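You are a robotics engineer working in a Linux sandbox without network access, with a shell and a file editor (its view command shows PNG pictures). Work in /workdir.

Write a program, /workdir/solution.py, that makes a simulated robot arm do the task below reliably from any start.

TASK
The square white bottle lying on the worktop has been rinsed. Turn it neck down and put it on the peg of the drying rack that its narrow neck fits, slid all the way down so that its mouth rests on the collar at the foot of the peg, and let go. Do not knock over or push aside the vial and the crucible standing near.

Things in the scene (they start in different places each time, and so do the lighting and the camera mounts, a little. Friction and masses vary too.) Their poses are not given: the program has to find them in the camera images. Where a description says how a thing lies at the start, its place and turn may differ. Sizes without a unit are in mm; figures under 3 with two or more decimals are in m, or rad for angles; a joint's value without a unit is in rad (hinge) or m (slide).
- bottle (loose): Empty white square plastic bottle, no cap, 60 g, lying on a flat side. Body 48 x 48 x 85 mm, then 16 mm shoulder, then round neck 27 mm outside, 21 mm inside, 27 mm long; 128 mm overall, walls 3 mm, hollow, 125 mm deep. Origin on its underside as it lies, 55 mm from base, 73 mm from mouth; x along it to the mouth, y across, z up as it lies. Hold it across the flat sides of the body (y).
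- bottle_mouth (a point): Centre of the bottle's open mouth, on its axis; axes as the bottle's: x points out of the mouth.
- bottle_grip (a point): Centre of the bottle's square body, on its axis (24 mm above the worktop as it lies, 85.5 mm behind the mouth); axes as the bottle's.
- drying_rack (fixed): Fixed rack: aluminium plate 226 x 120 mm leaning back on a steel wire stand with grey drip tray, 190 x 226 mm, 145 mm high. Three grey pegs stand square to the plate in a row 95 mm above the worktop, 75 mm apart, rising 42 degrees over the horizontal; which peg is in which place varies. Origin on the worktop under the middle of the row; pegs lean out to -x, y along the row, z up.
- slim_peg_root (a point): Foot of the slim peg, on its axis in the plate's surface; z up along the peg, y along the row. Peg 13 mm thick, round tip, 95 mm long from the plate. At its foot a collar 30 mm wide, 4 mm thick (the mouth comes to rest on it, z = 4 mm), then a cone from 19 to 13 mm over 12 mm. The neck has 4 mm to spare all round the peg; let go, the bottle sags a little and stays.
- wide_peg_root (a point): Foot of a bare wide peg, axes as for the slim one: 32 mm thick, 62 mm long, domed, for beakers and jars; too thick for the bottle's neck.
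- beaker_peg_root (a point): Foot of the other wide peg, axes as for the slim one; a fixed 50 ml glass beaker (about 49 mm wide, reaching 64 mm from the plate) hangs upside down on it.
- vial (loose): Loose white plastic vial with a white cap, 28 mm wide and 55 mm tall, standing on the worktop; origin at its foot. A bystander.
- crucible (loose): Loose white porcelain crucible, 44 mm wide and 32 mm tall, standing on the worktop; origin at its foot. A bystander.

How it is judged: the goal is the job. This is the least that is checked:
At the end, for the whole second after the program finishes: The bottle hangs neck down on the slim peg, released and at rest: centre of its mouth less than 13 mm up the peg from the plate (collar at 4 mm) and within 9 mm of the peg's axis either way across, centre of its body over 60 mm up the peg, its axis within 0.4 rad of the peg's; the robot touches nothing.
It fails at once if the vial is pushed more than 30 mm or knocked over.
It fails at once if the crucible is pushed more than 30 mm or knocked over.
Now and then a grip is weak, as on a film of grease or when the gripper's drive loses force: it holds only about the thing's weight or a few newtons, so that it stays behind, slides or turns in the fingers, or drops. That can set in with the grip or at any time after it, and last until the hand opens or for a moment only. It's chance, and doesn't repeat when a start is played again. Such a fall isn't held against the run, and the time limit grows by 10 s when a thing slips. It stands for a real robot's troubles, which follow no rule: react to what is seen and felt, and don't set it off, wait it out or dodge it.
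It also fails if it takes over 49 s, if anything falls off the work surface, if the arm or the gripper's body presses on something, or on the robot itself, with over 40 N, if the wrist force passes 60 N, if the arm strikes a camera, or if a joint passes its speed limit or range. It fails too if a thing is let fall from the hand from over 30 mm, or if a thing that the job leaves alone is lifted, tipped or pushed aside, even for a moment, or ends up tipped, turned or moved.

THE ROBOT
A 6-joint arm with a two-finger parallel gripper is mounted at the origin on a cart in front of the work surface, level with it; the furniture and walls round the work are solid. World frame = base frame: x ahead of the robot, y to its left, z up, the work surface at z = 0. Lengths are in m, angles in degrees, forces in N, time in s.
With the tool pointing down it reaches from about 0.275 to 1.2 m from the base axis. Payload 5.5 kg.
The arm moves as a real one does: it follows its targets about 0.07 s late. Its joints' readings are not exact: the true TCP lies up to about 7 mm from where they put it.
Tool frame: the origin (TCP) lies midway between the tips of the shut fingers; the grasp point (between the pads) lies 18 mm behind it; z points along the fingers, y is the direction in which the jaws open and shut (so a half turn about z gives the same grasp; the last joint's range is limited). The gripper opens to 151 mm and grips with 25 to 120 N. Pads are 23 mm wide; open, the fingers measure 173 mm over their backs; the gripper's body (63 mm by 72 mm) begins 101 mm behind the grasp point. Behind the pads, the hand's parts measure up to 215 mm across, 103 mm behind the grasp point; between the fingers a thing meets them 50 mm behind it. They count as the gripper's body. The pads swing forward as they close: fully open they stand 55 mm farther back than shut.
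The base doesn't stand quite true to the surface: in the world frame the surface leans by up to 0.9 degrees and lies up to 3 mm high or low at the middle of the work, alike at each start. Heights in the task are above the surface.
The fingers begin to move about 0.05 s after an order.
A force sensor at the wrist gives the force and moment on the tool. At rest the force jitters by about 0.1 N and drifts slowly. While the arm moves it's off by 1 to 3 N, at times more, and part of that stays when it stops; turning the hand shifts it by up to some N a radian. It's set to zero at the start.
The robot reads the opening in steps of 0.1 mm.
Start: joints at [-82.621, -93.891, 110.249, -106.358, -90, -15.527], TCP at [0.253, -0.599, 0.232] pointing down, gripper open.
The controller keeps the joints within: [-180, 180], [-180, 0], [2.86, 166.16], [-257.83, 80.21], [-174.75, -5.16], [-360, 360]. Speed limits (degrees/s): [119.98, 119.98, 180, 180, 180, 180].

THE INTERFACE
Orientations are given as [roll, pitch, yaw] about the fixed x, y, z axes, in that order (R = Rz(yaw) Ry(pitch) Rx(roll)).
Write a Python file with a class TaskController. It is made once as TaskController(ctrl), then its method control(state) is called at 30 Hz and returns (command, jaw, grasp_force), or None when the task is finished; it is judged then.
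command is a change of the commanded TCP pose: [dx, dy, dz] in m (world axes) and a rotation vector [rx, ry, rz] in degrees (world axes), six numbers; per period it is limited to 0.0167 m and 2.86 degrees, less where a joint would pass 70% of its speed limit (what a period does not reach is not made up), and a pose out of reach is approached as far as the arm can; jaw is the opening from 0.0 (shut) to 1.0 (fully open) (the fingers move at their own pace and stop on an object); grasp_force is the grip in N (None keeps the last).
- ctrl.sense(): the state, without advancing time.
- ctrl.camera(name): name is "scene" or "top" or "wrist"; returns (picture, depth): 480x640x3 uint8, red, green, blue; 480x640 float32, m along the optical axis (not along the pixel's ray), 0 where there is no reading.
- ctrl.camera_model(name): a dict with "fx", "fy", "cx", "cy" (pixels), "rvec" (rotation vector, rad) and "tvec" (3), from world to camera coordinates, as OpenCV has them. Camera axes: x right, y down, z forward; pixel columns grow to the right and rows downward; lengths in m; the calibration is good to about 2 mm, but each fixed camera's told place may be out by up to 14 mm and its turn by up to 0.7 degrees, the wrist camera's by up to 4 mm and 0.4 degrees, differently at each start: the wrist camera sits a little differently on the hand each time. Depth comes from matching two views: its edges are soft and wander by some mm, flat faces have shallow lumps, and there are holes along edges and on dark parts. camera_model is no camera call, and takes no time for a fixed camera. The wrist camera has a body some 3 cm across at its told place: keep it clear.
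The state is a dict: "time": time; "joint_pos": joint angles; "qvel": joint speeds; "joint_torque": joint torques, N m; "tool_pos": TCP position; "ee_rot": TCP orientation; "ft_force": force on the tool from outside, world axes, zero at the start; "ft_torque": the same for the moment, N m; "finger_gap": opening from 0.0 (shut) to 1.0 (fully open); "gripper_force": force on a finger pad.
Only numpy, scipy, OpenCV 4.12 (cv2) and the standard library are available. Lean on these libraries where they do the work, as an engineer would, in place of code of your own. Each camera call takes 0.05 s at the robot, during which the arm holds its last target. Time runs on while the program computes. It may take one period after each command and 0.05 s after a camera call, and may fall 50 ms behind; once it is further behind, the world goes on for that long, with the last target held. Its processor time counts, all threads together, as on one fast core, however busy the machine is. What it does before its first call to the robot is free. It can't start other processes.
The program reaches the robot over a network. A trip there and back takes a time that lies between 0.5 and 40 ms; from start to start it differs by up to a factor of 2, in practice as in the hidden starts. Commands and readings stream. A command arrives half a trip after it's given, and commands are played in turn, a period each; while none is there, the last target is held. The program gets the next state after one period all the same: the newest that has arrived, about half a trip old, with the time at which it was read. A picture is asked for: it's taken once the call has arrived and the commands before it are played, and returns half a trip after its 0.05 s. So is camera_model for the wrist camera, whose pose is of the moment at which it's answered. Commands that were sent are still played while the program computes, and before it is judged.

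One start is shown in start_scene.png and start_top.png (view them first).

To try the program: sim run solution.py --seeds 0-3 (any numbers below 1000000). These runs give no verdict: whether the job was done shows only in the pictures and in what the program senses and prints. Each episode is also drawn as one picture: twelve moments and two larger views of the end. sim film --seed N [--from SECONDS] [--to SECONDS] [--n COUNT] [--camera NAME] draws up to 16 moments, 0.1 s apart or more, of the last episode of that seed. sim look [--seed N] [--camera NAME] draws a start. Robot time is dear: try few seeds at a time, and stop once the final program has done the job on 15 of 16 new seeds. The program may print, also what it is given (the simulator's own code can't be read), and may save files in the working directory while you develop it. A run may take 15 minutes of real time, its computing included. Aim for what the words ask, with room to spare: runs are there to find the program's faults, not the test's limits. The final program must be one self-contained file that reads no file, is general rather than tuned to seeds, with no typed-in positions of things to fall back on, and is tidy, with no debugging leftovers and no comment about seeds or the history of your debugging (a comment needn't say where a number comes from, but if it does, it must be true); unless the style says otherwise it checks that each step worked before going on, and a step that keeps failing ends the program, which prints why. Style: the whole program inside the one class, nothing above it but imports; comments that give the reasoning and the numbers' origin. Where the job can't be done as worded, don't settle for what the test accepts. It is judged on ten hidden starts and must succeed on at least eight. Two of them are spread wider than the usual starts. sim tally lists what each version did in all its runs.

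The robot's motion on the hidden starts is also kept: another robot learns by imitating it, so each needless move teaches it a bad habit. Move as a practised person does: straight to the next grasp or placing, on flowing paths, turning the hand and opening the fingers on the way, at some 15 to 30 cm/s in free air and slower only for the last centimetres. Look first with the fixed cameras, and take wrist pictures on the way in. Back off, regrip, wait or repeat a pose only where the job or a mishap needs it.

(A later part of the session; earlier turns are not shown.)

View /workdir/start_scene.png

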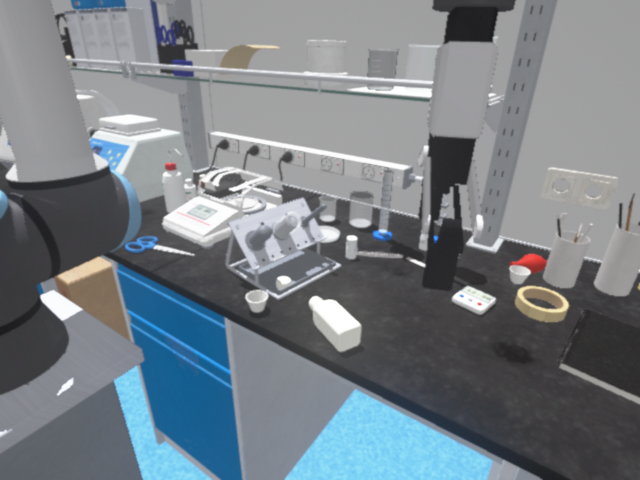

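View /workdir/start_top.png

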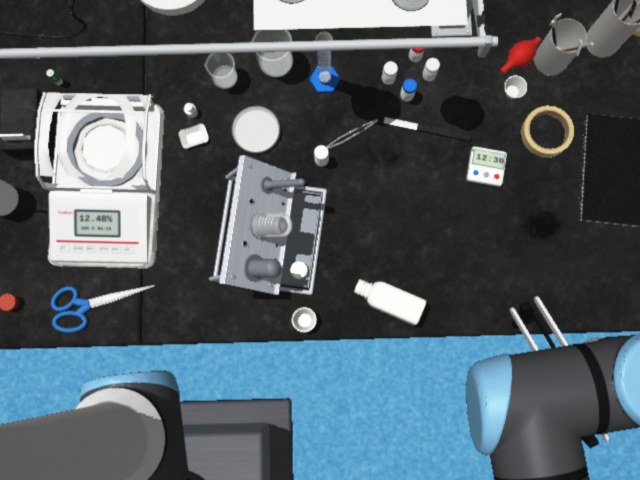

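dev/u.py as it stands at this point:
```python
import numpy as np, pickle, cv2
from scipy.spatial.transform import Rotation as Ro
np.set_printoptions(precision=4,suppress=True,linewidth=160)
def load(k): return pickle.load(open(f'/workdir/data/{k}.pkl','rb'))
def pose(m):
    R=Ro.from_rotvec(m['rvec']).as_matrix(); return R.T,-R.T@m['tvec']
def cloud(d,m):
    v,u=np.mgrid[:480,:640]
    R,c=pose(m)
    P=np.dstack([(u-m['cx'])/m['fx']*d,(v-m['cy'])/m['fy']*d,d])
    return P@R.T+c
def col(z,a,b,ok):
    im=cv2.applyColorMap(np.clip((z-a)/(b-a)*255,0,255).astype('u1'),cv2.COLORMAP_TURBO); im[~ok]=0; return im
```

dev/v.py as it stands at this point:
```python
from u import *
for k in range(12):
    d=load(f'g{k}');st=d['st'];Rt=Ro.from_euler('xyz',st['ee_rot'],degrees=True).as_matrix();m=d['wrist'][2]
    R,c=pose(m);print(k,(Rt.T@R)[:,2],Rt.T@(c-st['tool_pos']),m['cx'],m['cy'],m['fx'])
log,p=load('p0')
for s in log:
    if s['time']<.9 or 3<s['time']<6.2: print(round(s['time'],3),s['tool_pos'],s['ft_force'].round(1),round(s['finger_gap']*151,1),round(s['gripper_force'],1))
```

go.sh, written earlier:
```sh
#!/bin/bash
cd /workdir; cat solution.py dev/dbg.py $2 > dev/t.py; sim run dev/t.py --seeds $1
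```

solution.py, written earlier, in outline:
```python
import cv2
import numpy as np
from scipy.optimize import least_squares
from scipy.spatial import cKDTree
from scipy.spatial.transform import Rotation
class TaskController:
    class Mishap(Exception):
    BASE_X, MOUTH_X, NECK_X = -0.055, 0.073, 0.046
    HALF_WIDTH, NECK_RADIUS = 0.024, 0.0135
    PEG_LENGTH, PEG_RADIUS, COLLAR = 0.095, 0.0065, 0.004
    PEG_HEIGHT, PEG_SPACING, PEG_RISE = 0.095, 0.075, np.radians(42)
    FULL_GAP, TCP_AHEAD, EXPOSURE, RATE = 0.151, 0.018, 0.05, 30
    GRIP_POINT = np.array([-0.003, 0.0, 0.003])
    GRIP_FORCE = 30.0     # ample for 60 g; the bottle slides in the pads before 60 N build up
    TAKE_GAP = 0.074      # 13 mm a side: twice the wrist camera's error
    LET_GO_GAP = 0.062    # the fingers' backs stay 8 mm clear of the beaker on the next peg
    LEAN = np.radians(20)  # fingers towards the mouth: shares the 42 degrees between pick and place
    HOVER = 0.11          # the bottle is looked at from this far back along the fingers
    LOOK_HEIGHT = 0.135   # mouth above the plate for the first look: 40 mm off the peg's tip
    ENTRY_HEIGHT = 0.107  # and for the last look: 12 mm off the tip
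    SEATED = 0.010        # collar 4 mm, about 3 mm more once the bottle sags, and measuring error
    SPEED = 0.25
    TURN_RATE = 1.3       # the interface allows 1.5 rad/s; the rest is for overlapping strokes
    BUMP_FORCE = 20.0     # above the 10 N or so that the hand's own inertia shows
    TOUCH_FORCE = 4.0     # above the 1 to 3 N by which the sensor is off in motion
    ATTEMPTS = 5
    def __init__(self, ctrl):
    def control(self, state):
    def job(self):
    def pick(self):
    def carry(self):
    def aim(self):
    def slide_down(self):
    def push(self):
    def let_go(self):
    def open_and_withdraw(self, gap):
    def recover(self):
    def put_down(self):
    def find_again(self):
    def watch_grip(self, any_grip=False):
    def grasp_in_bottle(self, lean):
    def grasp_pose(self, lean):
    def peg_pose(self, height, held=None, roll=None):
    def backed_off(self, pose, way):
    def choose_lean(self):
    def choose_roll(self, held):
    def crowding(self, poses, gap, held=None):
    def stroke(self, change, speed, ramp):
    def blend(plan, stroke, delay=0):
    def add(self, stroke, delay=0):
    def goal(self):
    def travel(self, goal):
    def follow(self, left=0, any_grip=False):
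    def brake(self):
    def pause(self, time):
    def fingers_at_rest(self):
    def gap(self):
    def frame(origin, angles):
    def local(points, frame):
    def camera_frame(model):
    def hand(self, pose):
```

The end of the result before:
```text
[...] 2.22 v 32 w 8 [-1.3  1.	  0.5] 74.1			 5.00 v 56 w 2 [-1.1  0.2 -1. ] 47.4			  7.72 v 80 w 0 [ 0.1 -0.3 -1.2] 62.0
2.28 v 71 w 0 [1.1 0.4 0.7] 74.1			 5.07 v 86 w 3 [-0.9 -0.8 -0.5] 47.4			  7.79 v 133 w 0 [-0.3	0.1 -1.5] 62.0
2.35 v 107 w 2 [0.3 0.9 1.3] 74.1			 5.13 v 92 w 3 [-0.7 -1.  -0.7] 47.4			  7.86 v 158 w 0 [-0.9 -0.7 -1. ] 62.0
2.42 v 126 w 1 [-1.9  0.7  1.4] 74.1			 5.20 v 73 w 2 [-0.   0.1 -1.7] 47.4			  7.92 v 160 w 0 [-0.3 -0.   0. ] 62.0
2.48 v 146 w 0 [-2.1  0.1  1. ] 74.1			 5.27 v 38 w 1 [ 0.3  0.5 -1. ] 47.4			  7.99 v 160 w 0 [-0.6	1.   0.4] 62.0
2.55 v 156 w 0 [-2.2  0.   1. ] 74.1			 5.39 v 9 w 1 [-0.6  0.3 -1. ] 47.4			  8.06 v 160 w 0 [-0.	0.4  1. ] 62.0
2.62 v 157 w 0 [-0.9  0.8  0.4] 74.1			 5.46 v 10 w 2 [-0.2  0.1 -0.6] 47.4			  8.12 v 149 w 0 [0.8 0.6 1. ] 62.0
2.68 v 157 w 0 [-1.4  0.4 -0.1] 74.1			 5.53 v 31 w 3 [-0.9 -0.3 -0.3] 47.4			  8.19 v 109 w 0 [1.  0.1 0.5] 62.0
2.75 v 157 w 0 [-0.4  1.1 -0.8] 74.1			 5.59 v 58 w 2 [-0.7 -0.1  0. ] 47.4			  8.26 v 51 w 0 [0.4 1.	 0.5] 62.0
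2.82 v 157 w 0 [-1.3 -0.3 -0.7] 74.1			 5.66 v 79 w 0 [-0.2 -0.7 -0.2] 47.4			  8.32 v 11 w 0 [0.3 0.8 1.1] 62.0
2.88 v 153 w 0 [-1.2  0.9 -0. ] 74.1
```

```bash
cd /workdir; dev/go.sh 6-13 > log1.txt; grep -v -E "drift|drawn" log1.txt | cut -c1-170
```

```text
seed 6: ran (11.37 s, 0.07 s of it while the program computed)
  peaks (forces smoothed over 0.04 s; joint_speed as a share of its limit): {'wrist_N': 7.74, 'joint_speed': 0.46}
  printed:
    /workdir/data/r18978_1540_52.pkl
      0.00 lean 20.0
      0.00 travel 62 turn -23.0 roll 0.0 crowd 0 len 0.40/0.40
      2.05 fit [ 473.9 -321.6   24.6   -1.     0.4  -89.8] area 1.00 moved [ 1.6  1.9  0.6 -1.   0.4  0.2]
      3.38 travel 97 turn 177.0 roll 0.0 crowd 0 len 0.26/0.22
      6.47 fit [  3.1   0.9   4.3 179.7 -20.5  -0.2] area 0.91 moved [ 1.4 -0.9  0.  -0.3  0.5  0.1]
      6.51 peg (array([ 541. , -124.8,   95.1,    0.9,   42. ,   88.9]), 'moved', array([-1.7, -0.9, -2.1, -0. , -0. ,  1. ]))
      6.99 fit [  3.2   0.9   4.3 179.2 -20.6   0.3] area 0.90 moved [ 0.1  0.   0.  -0.4  0.  -0.4]
      7.03 peg (array([ 542.2, -124.8,   95.1,    0.5,   42. ,   88.4]), 'moved', array([-0. , -1.2,  0. ,  0. ,  0.1, -0.4]))
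      9.03 push True mouth [3.1 0.1] Fmax [2.2 0.8 1.8] end [-4.4  0.5  1. ]
      10.07 fit [ 538.7 -190.4  138.6   -2.7   32.1   86.7] area 1.00 moved [ 0.4  1.6 -0.8 -2.3 -1.4 -1.3]
      10.07 hung [6. 1.] [ -2.1 -10.   -1.4]
    Done: the mouth is 6.0 mm up the peg.
seed 7: ran (11.4 s, 0.23 s of it while the program computed)
  peaks (forces smoothed over 0.04 s; joint_speed as a share of its limit): {'wrist_N': 7.44, 'joint_speed': 0.45}
  printed:
    /workdir/data/r18978_1538_54.pkl
      0.00 lean 20.0
      0.00 travel 57 turn -23.0 roll 0.0 crowd 0 len 0.35/0.35
      1.92 fit [ 484.3 -400.7   22.4   -1.7    0.4  -94.8] area 1.00 moved [ 0.7  0.3 -1.6 -1.7  0.4 -4.8]
      3.25 travel 98 turn 179.0 roll 0.0 crowd 0 len 0.29/0.24
      6.37 fit [  3.2  -1.2   4.1 178.9 -20.5   0.3] area 0.91 moved [ 1.4  1.2  0.2 -1.   0.5 -0.3]
      6.40 peg (array([ 504.4, -138. ,   92.9,    0.2,   42.5,   84.7]), 'moved', array([-2.3,  1.3, -2.8, -0. ,  0.5,  0.3]))
      6.89 fit [  3.4  -1.1   4.2 179.  -20.5  -0.2] area 0.91 moved [ 0.2 -0.1 -0.1 -0.1 -0.   0.4]
      6.92 peg (array([ 504.7, -138.5,   93.7,    0. ,   42.3,   84.4]), 'moved', array([-0.9, -0.4,  0.3, -0. , -0.2, -0.2]))
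      8.93 push True mouth [3.  0.1] Fmax [1.4 0.9 0.8] end [-4.4  1.1  0.4]
      9.97 fit [ 498.9 -204.4  137.7    2.6   31.8   84.7] area 1.01 moved [ 0.3 -0.6 -1.1  2.4 -2.   0.2]
      9.97 hung [6.8 1.4] [  2.3 -10.6   0.2]
    Done: the mouth is 6.8 mm up the peg.
seed 8: ran (10.32 s, 0.11 s of it while the program computed)
  peaks (forces smoothed over 0.04 s; joint_speed as a share of its limit): {'wrist_N': 4.0, 'joint_speed': 0.35}
  printed:
    /workdir/data/r18978_1541_572.pkl
      0.00 lean 20.0
      0.00 travel 48 turn 37.0 roll 0.0 crowd 0 len 0.28/0.28
      1.62 fit [ 428.  -398.2   24.9   -0.5    0.9  -30.6] area 0.95 moved [ 4.6  0.1  0.9 -0.5  0.9 -0.6]
      2.95 travel 77 turn 127.0 roll 0.0 crowd 0 len 0.34/0.29
      5.38 fit [  1.5  -1.5   3.9 179.6 -20.8   0.2] area 0.94 moved [-0.3  1.5 -0.2 -0.4  0.8 -0.2]
      5.41 peg (array([501. , -69.6,  94.3,   1.1,  42. ,  97.6]), 'moved', array([-1.3,  4.1, -3.4,  0. ,  0. ,  1.2]))
      5.92 fit [  1.6  -1.4   3.9 179.9 -20.9   0.3] area 0.93 moved [ 0.1 -0.1  0.   0.4  0.1 -0.1]
      5.96 peg (array([502. , -69.9,  94.7,   1.1,  41.8,  97.7]), 'moved', array([-0.6, -0.9,  0.1, -0. , -0.2,  0. ]))
      7.92 push True mouth [3.1 0.1] Fmax [2.4 1.  1.4] end [-4.5  0.7  0.4]
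      9.02 fit [ 510.8 -134.9  137.8    1.8   31.8   98.1] area 1.00 moved [ 0.5 -0.3 -0.8  0.5 -1.5  0.6]
      9.02 hung [5.8 1.2] [  0.4 -10.1   0.6]
    Done: the mouth is 5.8 mm up the peg.
seed 9: ran (11.08 s, 0.07 s of it while the program computed)
  peaks (forces smoothed over 0.04 s; joint_speed as a share of its limit): {'wrist_N': 7.25, 'joint_speed': 0.52}
  printed:
    /workdir/data/r18978_1539_387.pkl
      0.01 lean 20.0
      0.01 travel 63 turn -53.0 roll 0.0 crowd 0 len 0.41/0.41
      2.10 fit [ 422.5 -304.2   22.6   -1.3   -0.4 -117.1] area 1.00 moved [ 0.9 -1.2 -1.4 -1.3 -0.4  2.9]
      3.47 travel 85 turn -147.0 roll 0.0 crowd 0 len 0.25/0.22
      6.16 fit [  3.4   1.9   3.7 179.5 -19.7  -0.3] area 0.92 moved [ 1.5 -1.9  0.7 -0.6 -0.3  0.3]
      6.19 peg (array([ 451.4, -110.2,   94.4,    1. ,   41.5,   97.5]), 'moved', array([-1.1, -1.4,  0.1,  0. , -0.5,  1.1]))
      6.69 fit [  3.2   1.7   3.7 179.6 -19.7  -0.1] area 0.91 moved [-0.2  0.2 -0.   0.2  0.  -0.2]
      6.72 peg (array([ 451.3, -110.5,   94.3,    1.1,   41.5,   97.7]), 'moved', array([-0.1,  0.1, -0.2,  0. ,  0. ,  0.1]))
      8.69 push True mouth [3.9 0.1] Fmax [1.8 0.8 0.8] end [-4.8  1.2  0.9]
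      9.78 fit [ 458.5 -177.3  137.    -1.2   31.5   96.4] area 1.02 moved [-0.3  1.5 -1.6 -1.6 -1.3 -0.9]
      9.78 hung [6.7 0.3] [-1.4 -9.9 -0.9]
    Done: the mouth is 6.7 mm up the peg.
seed 10: ran (9.95 s, 0.07 s of it while the program computed)
  peaks (forces smoothed over 0.04 s; joint_speed as a share of its limit): {'wrist_N': 5.82, 'joint_speed': 0.33}
  printed:
    /workdir/data/r19003_1570_64.pkl
      0.00 lean 20.0
      0.00 travel 46 turn 47.0 roll 0.0 crowd 0 len 0.26/0.26
      1.44 fit [ 414.3 -414.1   22.2    0.6    0.7  -21.9] area 1.00 moved [ 2.9 -1.2 -1.8  0.6  0.7 -1.9]
      2.77 travel 68 turn 103.0 roll 0.0 crowd 0 len 0.32/0.28
      4.90 fit [   2.1   -3.3    4.1 -179.7  -20.7   -0.4] area 0.92 moved [ 0.4  3.3 -0.2  0.2  0.8  0.3]
      4.93 peg (array([ 541.9, -121.3,   92. ,    1.5,   41.9,   83. ]), 'moved', array([-4. , 10.3, -5.2,  0. , -0.1,  1.7]))
      5.42 fit [   2.    -3.1    4.2 -179.7  -20.7   -0.6] area 0.92 moved [-0.1 -0.1 -0.1 -0.1 -0.   0.3]
      5.45 peg (array([ 542.1, -121.8,   92. ,    1.8,   42. ,   83.4]), 'moved', array([-0.3, -0.2, -0.3,  0. ,  0.1,  0.3]))
      7.48 push True mouth [2.9 0. ] Fmax [1.  1.1 0.8] end [-5.   1.2  1.1]
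      8.57 fit [ 534.  -186.8  135.1    2.1   32.1   83.5] area 1.02 moved [ 0.9  0.2 -0.9  0.3 -1.3  0.4]
      8.57 hung [5.6 1.1] [ 0.2 -9.9  0.4]
    Done: the mouth is 5.6 mm up the peg.
seed 11: ran (10.42 s, 0.05 s of it while the program computed)
  peaks (forces smoothed over 0.04 s; joint_speed as a share of its limit): {'wrist_N': 5.79, 'joint_speed': 0.51}
  printed:
    /workdir/data/r19004_1573_270.pkl
      0.00 lean 20.0
      0.00 travel 85 turn -173.0 roll 0.0 crowd 0 len 0.32/0.32
      2.74 fit [ 532.8 -455.3   21.4    0.1   -0.5  122.1] area 1.00 moved [ 0.2 -1.  -2.6  0.1 -0.5  2.1]
      4.08 travel 47 turn -42.0 roll 0.0 crowd 0 len 0.24/0.23
      5.50 fit [  1.9   1.    4.2 179.9 -19.3   0.3] area 0.91 moved [ 0.2 -1.  -0.3 -0.1 -0.7 -0.3]
      5.53 peg (array([ 531.6, -227. ,   93.1,   -0.5,   42.4,   79.5]), 'moved', array([-5.4, -2.1, -3.9, -0. ,  0.4, -0.5]))
      5.98 fit [  1.9   1.    4.3 179.9 -19.4   0.3] area 0.92 moved [ 0.1 -0.  -0.   0.   0.1 -0. ]
      6.02 peg (array([ 530.9, -227. ,   93.2,   -0.2,   42.4,   80. ]), 'moved', array([-0.1,  0.7, -0. ,  0. ,  0. ,  0.3]))
      7.98 push True mouth [3.4 0.1] Fmax [2.2 1.1 0.9] end [-5.2  1.4  0.5]
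      9.07 fit [ 520.6 -291.4  136.7    1.7   32.1   80.7] area 0.99 moved [-0.1 -1.  -0.9  1.5 -1.7  0.6]
      9.07 hung [5.7 1.2] [  1.4 -10.3   0.6]
    Done: the mouth is 5.7 mm up the peg.
seed 12: ran (10.31 s)
  peaks (forces smoothed over 0.04 s; joint_speed as a share of its limit): {'wrist_N': 5.86, 'joint_speed': 0.57}
  printed:
    /workdir/data/r19009_1581_480.pkl
      0.00 lean 20.0
      0.00 travel 57 turn -103.0 roll 0.0 crowd 1 len 0.33/0.33
      1.81 fit [ 490.8 -479.8   25.    -0.6   -0.8 -171. ] area 1.01 moved [ 1.2 -0.4  1.  -0.6 -0.8 -1. ]
      3.14 travel 70 turn -107.0 roll 0.0 crowd 0 len 0.38/0.33
      5.33 fit [  2.7  -0.7   3.8 179.8 -19.2  -0.2] area 0.90 moved [ 0.8  0.7  0.3 -0.3 -0.8  0.2]
      5.37 peg (array([449.1, -78.6,  95.2,   0.7,  42.2,  83.3]), 'moved', array([3.2, 3.8, 1.8, 0. , 0.2, 0.8]))
      5.92 fit [   3.1   -0.7    4.  -179.9  -19.4   -0.4] area 0.91 moved [ 0.5 -0.1 -0.   0.2  0.1  0.2]
      5.95 peg (array([448.5, -78.4,  95.1,   0.9,  42.2,  83.6]), 'moved', array([ 0.1,  0.7,  0. ,  0. , -0. ,  0.2]))
      7.95 push True mouth [3.1 0.1] Fmax [1.8 0.9 1.1] end [-4.9  1.   0.9]
      9.01 fit [ 440.9 -144.3  139.     2.3   32.    84. ] area 1.00 moved [ 0.2 -0.1 -1.1  1.2 -1.6  0.5]
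      9.01 hung [6.8 1. ] [  1.1 -10.2   0.5]
    Done: the mouth is 6.8 mm up the peg.
seed 13: ran (10.71 s, 0.07 s of it while the program computed)
  peaks (forces smoothed over 0.04 s; joint_speed as a share of its limit): {'wrist_N': 7.21, 'joint_speed': 0.47}
  printed:
    /workdir/data/r19008_1589_980.pkl
      0.01 lean 5.0
      0.01 travel 67 turn -93.0 roll 0.0 crowd 0 len 0.44/0.44
      2.23 fit [ 586.1 -380.1   23.5   -0.6   -1.1 -163.1] area 1.01 moved [ 1.8 -0.6 -0.5 -0.6 -1.1 -3.1]
      3.59 travel 70 turn -112.0 roll 0.0 crowd 0 len 0.32/0.28
      5.78 fit [  3.3   2.1   3.3 179.3  -4.1   0.1] area 0.90 moved [ 0.5 -2.1 -0.  -0.7 -0.9 -0.1]
      5.82 peg (array([ 446.5, -156.5,   96.5,    0.7,   42.2,   85.7]), 'moved', array([-4.8, -9.3, -1.6, -0. ,  0.2,  0.8]))
      6.32 fit [  3.2   2.1   3.3 179.3  -4.    0.1] area 0.90 moved [-0.1 -0.1  0.1  0.  -0.  -0. ]
      6.35 peg (array([ 445.6, -156.9,   95.5,    1.1,   42.1,   86.3]), 'moved', array([ 0.4,  0.8, -1.1, -0. , -0.1,  0.4]))
      8.32 push True mouth [3.5 0. ] Fmax [2.8 1.  1.1] end [-5.7  1.5  0.6]
      9.41 fit [ 439.7 -223.6  139.4   -0.1   31.3   84.4] area 1.00 moved [-0.3  1.4 -1.3 -0.2 -2.2 -1.4]
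      9.41 hung [7.4 1.5] [  0.  -10.8  -1.4]
    Done: the mouth is 7.4 mm up the peg.
8 run
```

```bash
cd /workdir; cat > dev/fault.py <<'E'

_Dbg = TaskController
class TaskController(_Dbg):
    left = None
    def control(s, st):
        r = super().control(st)
        if r is None: return r
        if s.left is None and s.held is not None and WHEN(s):
            s.left = PERIODS; s.say('FAULT', s.pose[:3]*1e3)
        if s.left:
            s.left -= 1
            if s.gap_order == 0: r = (r[0], GAP/151, r[2])
        return r
H = lambda s: s.mouth(s.hand(s.pose) @ s.held)
E
mk(){ (cat dev/fault.py; echo "WHEN = lambda s: $2"; echo "PERIODS, GAP = $3, $4") > dev/f_$1.py; }
mk behind "True" 14 50
mk mid "s.pose[2] > .13" 8 52
mk entry "H(s)[0] < .11 and H(s)[1] < .01" 8 52
mk peg "H(s)[0] < .06 and H(s)[1] < .01" 10 52
mk blip "s.pose[2] > .2" 2 48.5
F="drift|drawn|data/|printed"
for a in "20 behind" "21 mid" "22 entry" "23 peg" "24 blip"; do set -- $a; echo "== $2"; dev/go.sh $1 dev/f_$2.py | grep -v -E "drift|printed" | cut -c1-150; done
```

```text
== behind
seed 20: ran (14.58 s, 0.12 s of it while the program computed)
  peaks (forces smoothed over 0.04 s; joint_speed as a share of its limit): {'wrist_N': 5.25, 'joint_speed': 0.57}
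    /workdir/data/r19100_1691_171.pkl
      0.00 lean 20.0
      0.00 travel 65 turn -123.0 roll 0.0 crowd 0 len 0.39/0.39
      2.15 fit [ 497.1 -335.8   23.2    0.2   -0.7  166.7] area 1.00 moved [-1.1 -0.4 -0.8  0.2 -0.7 -3.3]
      3.48 travel 58 turn -76.0 roll 0.0 crowd 0 len 0.24/0.22
      3.48 FAULT [ 500.  -336.5   26.2]
    4.1 s: the bottle slipped.
      5.47 fit [ 512.9 -186.4  138.8    0.    33.4   91.1] area 0.00 moved [ 0.  0.  0. -0.  0.  0.]
      5.47 fit [ 497.2 -335.7   23.3    0.8   -0.8  167. ] area 0.99 moved [ 2.8  0.2 -0.7  0.8 -0.8 -3. ]
      5.47 lean 20.0
      5.47 travel 19 turn 10.0 roll 0.0 crowd 0 len 0.04/0.04
      5.96 fit [ 497.8 -336.3   23.2   -0.3   -0.7  166.1] area 1.03 moved [-1.8  0.  -0.8 -0.3 -0.7 -3.9]
      7.29 travel 58 turn -75.0 roll 0.0 crowd 0 len 0.24/0.22
      9.07 fit [   3.2   -0.1    3.8 -179.7  -19.3   -0.3] area 0.92 moved [ 1.4  0.1  0.5  0.2 -0.7  0.3]
      9.11 peg (array([ 507.9, -121.1,   92.6,    0.2,   42.5,   91.4]), 'moved', array([ 0.8,  3.8, -1.4, -0. ,  0.5,  0.2]))
      9.63 fit [   3.3   -0.2    3.8 -179.7  -19.3   -0.3] area 0.91 moved [ 0.   0.1  0.  -0.  -0.  -0. ]
      9.67 peg (array([ 507.7, -121.2,   93.2,    0.4,   42.3,   91.7]), 'moved', array([-0.5,  0.2,  0.3, -0. , -0.2,  0.2]))
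      11.90 push False mouth [0.6 0.1] Fmax [1.8 2.2 0.8] end [-1.   0.3  0.6]
      12.15 fit [  -0.5   -0.3    3.2 -179.8  -18.9   -0.1] area 0.91 moved [-3.8  0.  -0.6 -0.  -0.4 -0.2]
      13.23 fit [ 510.1 -187.6  137.4    2.8   31.9   92.4] area 1.01 moved [ 0.  -0.6 -1.   1.9 -1.8  0.7]
      13.23 hung [7.1 1.2] [  1.8 -10.4   0.7]
    Done: the mouth is 7.1 mm up the peg.
seed 20 drawn, picture: /workdir/pics/film_26_20.png
1 run
== mid
seed 21: ran (13.94 s, 0.06 s of it while the program computed)
  peaks (forces smoothed over 0.04 s; joint_speed as a share of its limit): {'wrist_N': 8.72, 'joint_speed': 0.44}
    /workdir/data/r19141_1718_109.pkl
      0.00 lean 20.0
      0.00 travel 58 turn 107.0 roll 0.0 crowd 0 len 0.34/0.34
      1.90 fit [ 473.6 -325.8   25.1    0.4    0.3   44.1] area 1.01 moved [ 0.  -2.4  1.1  0.4  0.3  4.1]
      3.23 travel 46 turn 36.0 roll 0.0 crowd 0 len 0.26/0.25
      3.93 FAULT [ 503.4 -318.2  130.5]
    4.3 s: the bottle slipped.
      5.49 fit [ 521.8 -328.    22.2    1.4    0.1   72.6] area 1.00 moved [-3.1 -3.  -1.8  1.4  0.1  2.6]
      5.49 lean 20.0
      5.49 travel 30 turn -2.0 roll 0.0 crowd 0 len 0.13/0.13
      6.34 fit [ 522.9 -327.7   24.2    0.5   -0.    71.8] area 1.02 moved [ 5.  -1.2  0.2  0.5 -0.   1.8]
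      7.67 travel 45 turn 8.0 roll 0.0 crowd 0 len 0.23/0.23
      9.03 fit [   1.2   -0.3    3.5 -179.7  -20.    -0.3] area 0.86 moved [-0.7  0.3  0.1  0.2 -0.   0.3]
      9.07 peg (array([ 616.3, -142.5,   92. ,    1.1,   42.4,   81.6]), 'moved', array([-0.8,  3.7, -6.3,  0. ,  0.4,  1.2]))
      9.58 fit [   0.9   -0.1    3.4 -179.7  -19.9   -0. ] area 0.91 moved [-0.3 -0.2 -0.1  0.  -0.  -0.2]
      9.62 peg (array([ 616.5, -142.2,   91.6,    1.1,   41.8,   81.7]), 'moved', array([ 0.5, -0.2, -0.1,  0. , -0.6,  0.1]))
      11.55 push True mouth [4. 0.] Fmax [1.3 0.8 1. ] end [-4.9  1.1  0.9]
      12.64 fit [ 606.2 -207.4  134.9    0.3   32.    81. ] area 0.97 moved [ 0.5  0.4 -1.  -0.4 -1.2 -0.4]
      12.64 hung [6.1 0.6] [-0.4 -9.8 -0.4]
    Done: the mouth is 6.1 mm up the peg.
seed 21 drawn, picture: /workdir/pics/film_27_21.png
1 run
== entry
seed 22: ran (16.05 s, 0.3 s of it while the program computed)
  peaks (forces smoothed over 0.04 s; joint_speed as a share of its limit): {'wrist_N': 7.38, 'joint_speed': 0.35}
    /workdir/data/r19175_1743_565.pkl
      0.00 lean 20.0
      0.00 travel 58 turn 57.0 roll 0.0 crowd 0 len 0.36/0.36
      1.91 fit [ 416.6 -282.1   21.1    0.1    0.6   -5. ] area 1.01 moved [ 0.6 -2.1 -2.9  0.1  0.6 -5. ]
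      3.24 travel 66 turn 98.0 roll 0.0 crowd 0 len 0.26/0.23
      5.30 fit [   1.4    0.5    3.1 -179.4  -20.6   -0.4] area 0.97 moved [-0.6 -0.5  0.5  0.5  0.6  0.3]
      5.33 peg (array([ 497.5, -119. ,   91.1,    1.1,   41.7,   94.7]), 'moved', array([-1.2, -2. , -2.5,  0. , -0.3,  1.2]))
      5.73 FAULT [ 507.8 -254.6  216. ]
      5.85 fit [   1.3    0.7    3.  -179.6  -20.6   -0.2] area 0.93 moved [-0.1 -0.2  0.1 -0.2 -0.  -0.2]
      5.88 peg (array([ 497.7, -119.2,   91.3,    1.2,   41.6,   95. ]), 'moved', array([-0.3, -0.1, -0. ,  0. , -0.1,  0.2]))
    6.2 s: the bottle slipped.
      7.34 fit [ 529.7 -307.9   18.4    1.4    0.5   58.7] area 1.02 moved [-2.5 -3.4 -5.6  1.4  0.5 -1.3]
      7.34 lean 20.0
      7.34 travel 36 turn -36.0 roll 0.0 crowd 0 len 0.13/0.13
      8.39 fit [ 530.3 -306.    19.8    0.6    0.1   58.5] area 1.01 moved [ 2.9 -1.  -4.2  0.6  0.1 -1.5]
      9.72 travel 46 turn 36.0 roll 0.0 crowd 0 len 0.22/0.21
      11.11 fit [   1.4   -0.     3.2 -179.7  -19.9   -0.1] area 0.91 moved [-0.6  0.   0.5  0.2 -0.1  0.1]
      11.14 peg (array([ 497.3, -119. ,   91.2,    1.2,   41.7,   94.9]), 'moved', array([ 0.2,  0.3,  0. , -0. ,  0.1, -0. ]))
      11.67 fit [   1.3    0.4    3.2 -179.6  -20.1    0.7] area 0.92 moved [-0.1 -0.4 -0.   0.4  0.1 -0.7]
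      11.70 peg (array([ 497.8, -119.5,   91.5,    1.2,   41.5,   94.9]), 'moved', array([-0.6, -0.4, -0.1, -0. , -0.2, -0. ]))
      13.47 push True mouth [6. 0.] Fmax [1.2 0.9 0.9] end [-4.4  0.9  0.4]
      14.52 fit [ 502.2 -185.8  133.7   -1.4   31.5   94. ] area 0.99 moved [ 0.1  1.  -1.7 -2.1 -1.4 -0.5]
      14.52 hung [5.8 0.4] [ -2.1 -10.   -0.5]
    Done: the mouth is 5.8 mm up the peg.
seed 22 drawn, picture: /workdir/pics/film_28_22.png
1 run
== peg
seed 23: ran (9.76 s)
  peaks (forces smoothed over 0.04 s; joint_speed as a share of its limit): {'wrist_N': 36.13, 'joint_speed': 0.52}
    /workdir/data/r19220_1768_784.pkl
      0.00 lean 20.0
      0.00 travel 77 turn -153.0 roll 0.0 crowd 0 len 0.33/0.33
      2.48 fit [ 454.2 -366.2   27.     0.3   -0.6  134.5] area 1.01 moved [-3.1 -0.3  3.   0.3 -0.6  4.5]
      3.81 travel 51 turn -52.0 roll 0.0 crowd 0 len 0.25/0.23
      5.37 fit [   1.8    0.3    3.9 -180.   -19.4    1. ] area 0.92 moved [ 0.1 -0.3 -0.1  0.4 -0.6 -0.9]
      5.40 peg (array([ 554.8, -159.6,   95.2,    0.1,   42.5,   82.3]), 'moved', array([ 1.2,  5.3, -2.6,  0. ,  0.5,  0.1]))
      5.92 fit [  1.8   0.2   4.  179.7 -19.5   0.8] area 0.91 moved [-0.   0.  -0.  -0.4  0.   0.2]
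      5.95 peg (array([ 555. , -159.7,   95.5,    0. ,   42.5,   82.2]), 'moved', array([-0.2, -0.2,  0.2, -0. , -0.1, -0.1]))
      6.65 FAULT [ 541.6 -255.5  188.3]
      7.08 push True mouth [29.2  0.4] Fmax [1.7 1.1 1. ] end [-31.2   1.7   3.3]
      7.34 fit [  22.    -1.    23.9 -174.5   -9.     1. ] area 1.05 moved [ 25.6   1.5 -12.    5.9 -10.5  -0.3]
      8.46 fit [ 545.6 -224.2  139.6    6.1   32.6   82.3] area 1.00 moved [ 0.   0.5 -0.6  6.  -1.3  0.1]
      8.46 hung [6.  1.2] [ 6.  -9.9  0.1]
    Done: the mouth is 6.0 mm up the peg.
seed 23 drawn, picture: /workdir/pics/film_29_23.png
1 run
== blip
seed 24: ran (10.49 s)
  peaks (forces smoothed over 0.04 s; joint_speed as a share of its limit): {'wrist_N': 4.67, 'joint_speed': 0.37}
    /workdir/data/r19254_1791_98.pkl
      0.00 lean 20.0
      0.00 travel 45 turn 37.0 roll 0.0 crowd 0 len 0.26/0.26
      1.41 fit [ 423.5 -437.6   23.2   -0.1    0.7  -35.3] area 1.01 moved [ 3.7  1.  -0.8 -0.1  0.7  4.7]
      2.74 travel 78 turn 127.0 roll 0.0 crowd 0 len 0.32/0.27
      3.81 FAULT [ 421.4 -383.   201.3]
      5.20 fit [  -0.7   -3.6   22.6 -179.8  -20.8   -0.2] area 0.77 moved [  4.1   3.6 -18.5   0.1   0.8   0.2]
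      5.23 peg (array([ 406.9, -112.3,   91.7,    0.9,   42.1,   93.6]), 'moved', array([ 0.3,  9.7, -3.1,  0. ,  0.1,  1. ]))
      5.75 fit [  -0.5   -3.3   22.7 -179.6  -20.6   -0.4] area 0.92 moved [ 0.2 -0.3 -0.   0.2 -0.1  0.2]
      5.78 peg (array([ 409.6, -112.5,   92. ,   -0.7,   41.6,   91.1]), 'moved', array([-0.4, -2.7,  0.1, -0. , -0.5, -1.8]))
      6.07 fit [  -0.1   -3.7   22.8 -179.8  -20.7   -0.1] area 0.92 moved [ 0.4  0.4  0.1 -0.1  0.1 -0.2]
      6.10 peg (array([ 409.7, -112.3,   92. ,   -0.8,   41.4,   91. ]), 'moved', array([ 0.1, -0.1,  0.1, -0. , -0.2, -0.1]))
      8.13 push True mouth [2.8 0. ] Fmax [1.1 1.1 1. ] end [-4.   1.3  1.1]
      9.19 fit [ 411.9 -177.8  133.9    3.7   31.7   92.2] area 0.94 moved [ 1.2 -0.9 -1.2  3.8 -1.1  0.9]
      9.19 hung [4.9 0.5] [ 3.7 -9.7  0.9]
    Done: the mouth is 4.9 mm up the peg.
seed 24 drawn, picture: /workdir/pics/film_30_24.png
1 run
```

```bash
cd /workdir/dev; cat > rp.py <<'E'
from u import *
import sys,time,glob,os; sys.path.insert(0,'..')
from solution import TaskController as T
def restore(r):
    c=T.__new__(T);c.headings,c.outlines=c.make_outlines()
    class F:
        camera=lambda s,n:(r['im'],r['de'])
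        sense=lambda s:r['after']
        camera_model=lambda s,n:r['model']
    c.ctrl=F();c.state=r['st'];c.wrist_model=r['model']
    for k in ('held','peg','bottle','pose','mount','roll','shift'): setattr(c,k,r[k])
    return c
E
cat > v.py <<'E'
from rp import *
log,rec=load('r19100_1691_171');print([round(l[0]['gripper_force'],1) for l in log[200::6]])
log,rec=load('r19254_1791_98')
ims=[]
for r in rec[2:5]:
    c=restore(r);p,h=c.wrist_view();c.bottle=h@c.find_held_bottle(p,h);peg=c.fit_peg(c.surfaces)
    L=c.local(c.surfaces,peg)*1e3;o=np.zeros((480,640,3),'u1');k=(abs(L[:,0]+50)<70)&(abs(L[:,1])<125)&(abs(L[:,2])<60)
    o[(400+L[k,0]*2.5).astype(int),(320+L[k,1]*2.5).astype(int)]=255;o[400,::3]=(0,255,0);o[::3,320]=(0,255,0)
    ims.append(np.vstack([r['im'][...,::-1],o]))
cv2.imwrite('../m.png',np.hstack(ims))
for f in sorted(glob.glob('../data/r1[89]*')):
    log,rec=load(os.path.basename(f)[:-4]);out=[]
    for r in rec[1:]:
        if r['name']!='wrist': continue
        c=restore(r);p,h=c.wrist_view()
        B=h@c.find_held_bottle(p,h) if r['held'] is not None else c.find_free_bottle(p,r['bottle'])
        if B is None: continue
        P=c.cloud(r['de'],r['model'],h@c.mount);L=c.local(P,B);k=(abs(c.bottle_distance(L))<.0015)&(L[...,0]>.05)&(abs(L[...,1])<.008)
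        out.append(int(np.percentile(r['im'].min(2)[k],10)))
    r=rec[0];c=restore(r);P,v,pale=c.fixed_view('top');B=c.match_outline(P[v&pale]);L=c.local(P,B);k=v&(abs(L[...,0])<.045)&(abs(L[...,1])<.012)&(abs(L[...,2])<.04)
    print(f,out,'top',np.percentile(r['im'].min(2)[k],10),np.median(r['im'].min(2)))
E
python3 v.py
```

View /workdir/m.png

```text
[0.0, 0.0, 31.4, 22.2, 17.8, 17.8, 17.8, 17.8, 17.8, 17.8, 17.8, 17.8, 17.8, 17.8, 17.8, 17.8, 17.8, 17.8, 17.8, 17.8, 17.8, 17.8, 17.8, 17.8, 17.7, 17.7, 0.0, 0.0, 0.0, 0.0, 0.0]
../data/r18978_1538_54.pkl [254, 141, 139, 140] top 250.0 46.0
../data/r18978_1539_387.pkl [252, 171, 164, 159] top 246.2 47.0
../data/r18978_1540_52.pkl [253, 205, 206, 182] top 247.0 59.0
../data/r18978_1541_572.pkl [252, 182, 176, 142] top 248.8 47.0
../data/r19003_1570_64.pkl [250, 193, 190, 184] top 246.0 53.0
../data/r19004_1573_270.pkl [248, 234, 234, 233] top 174.0 42.0
../data/r19008_1589_980.pkl [241, 163, 164, 147] top 252.0 57.0
../data/r19009_1581_480.pkl [253, 148, 145, 145] top 249.0 46.0
../data/r19100_1691_171.pkl [185, 183, 180, 179, 175, 135, 145] top 247.0 48.0
../data/r19141_1718_109.pkl [247, 239, 247, 177, 171, 196] top 243.0 55.0
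../data/r19175_1743_565.pkl [254, 187, 185, 230, 254, 189, 186, 167] top 250.0 49.0
../data/r19220_1768_784.pkl [251, 242, 241, 179, 231] top 228.0 46.0
../data/r19254_1791_98.pkl [247, 165, 155, 155, 127] top 244.0 56.0
```

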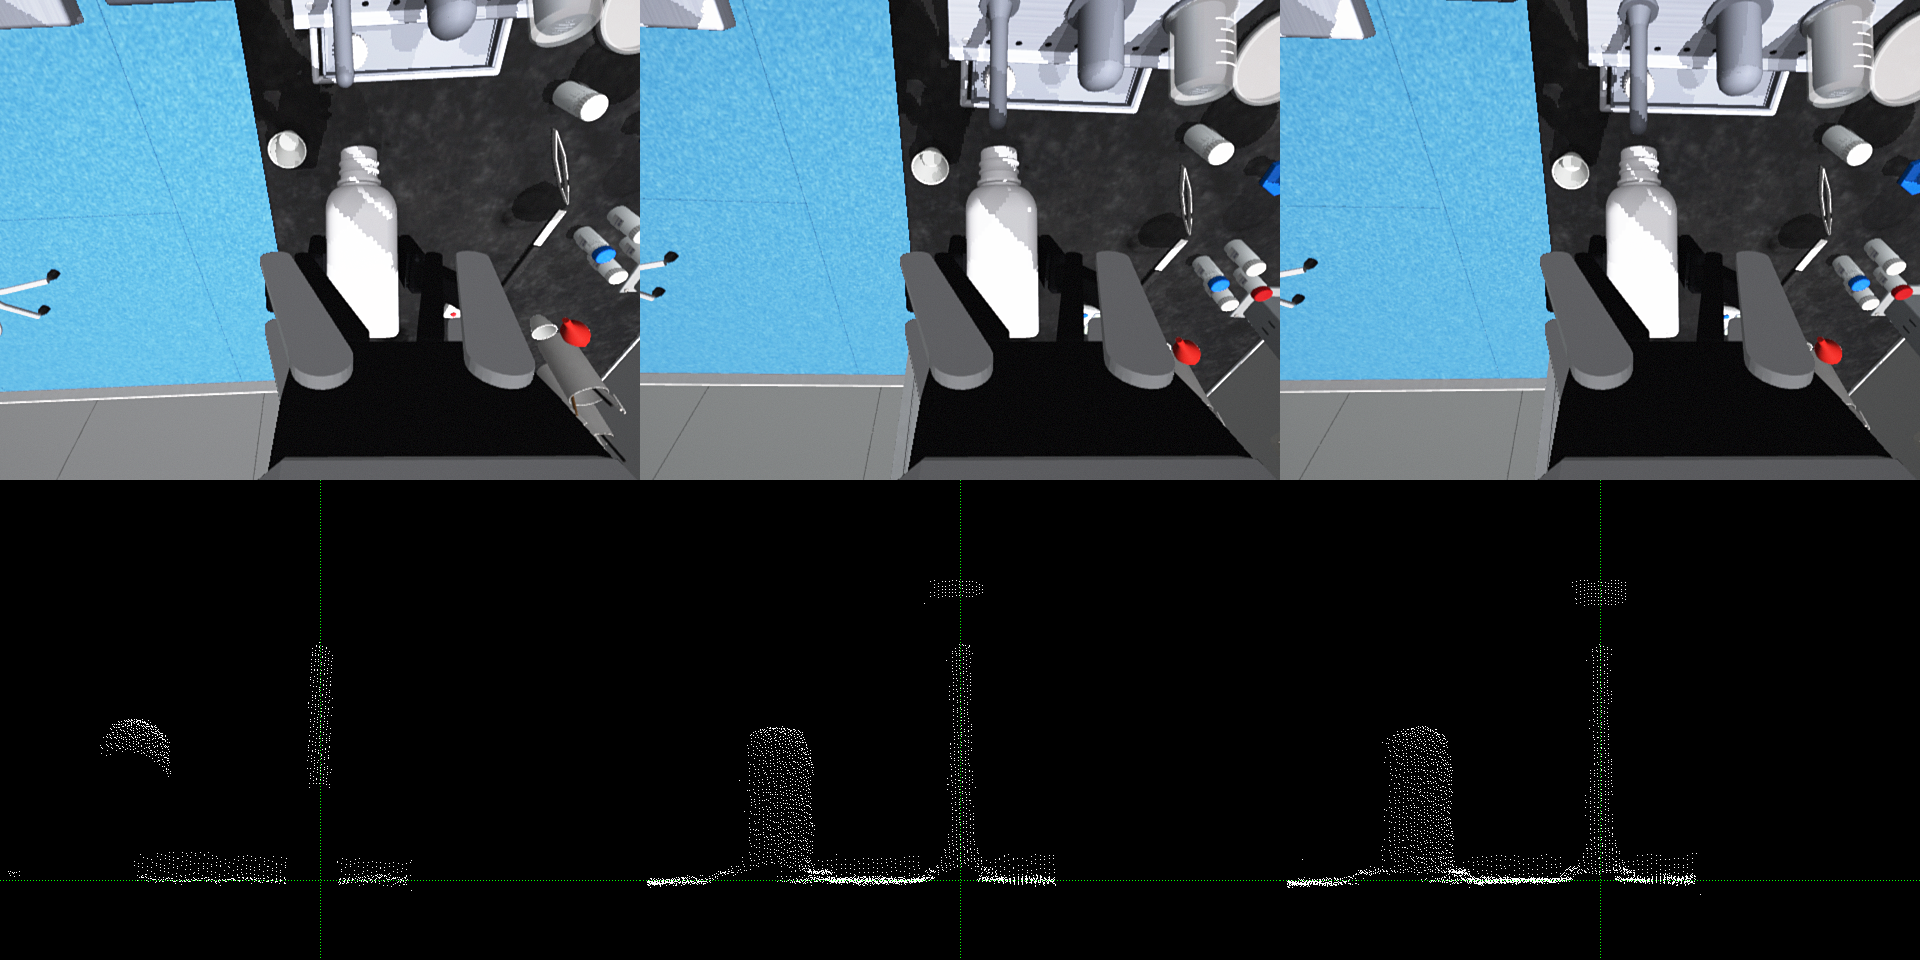

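```bash
cd /workdir; for s in $(seq 30 59); do sim look --seed $s --camera top; done > looks.txt; python3 -c "
import cv2,numpy as np
fs=[l.split()[-1] for l in open('looks.txt')]
im=[cv2.putText(cv2.imread(f)[60:380,130:510].copy(),str(30+i),(5,20),0,.7,(0,255,0),2) for i,f in enumerate(fs)]
cv2.imwrite('m.png',np.vstack([np.hstack(im[i:i+5]) for i in range(0,30,5)]))"
```

View /workdir/m.png

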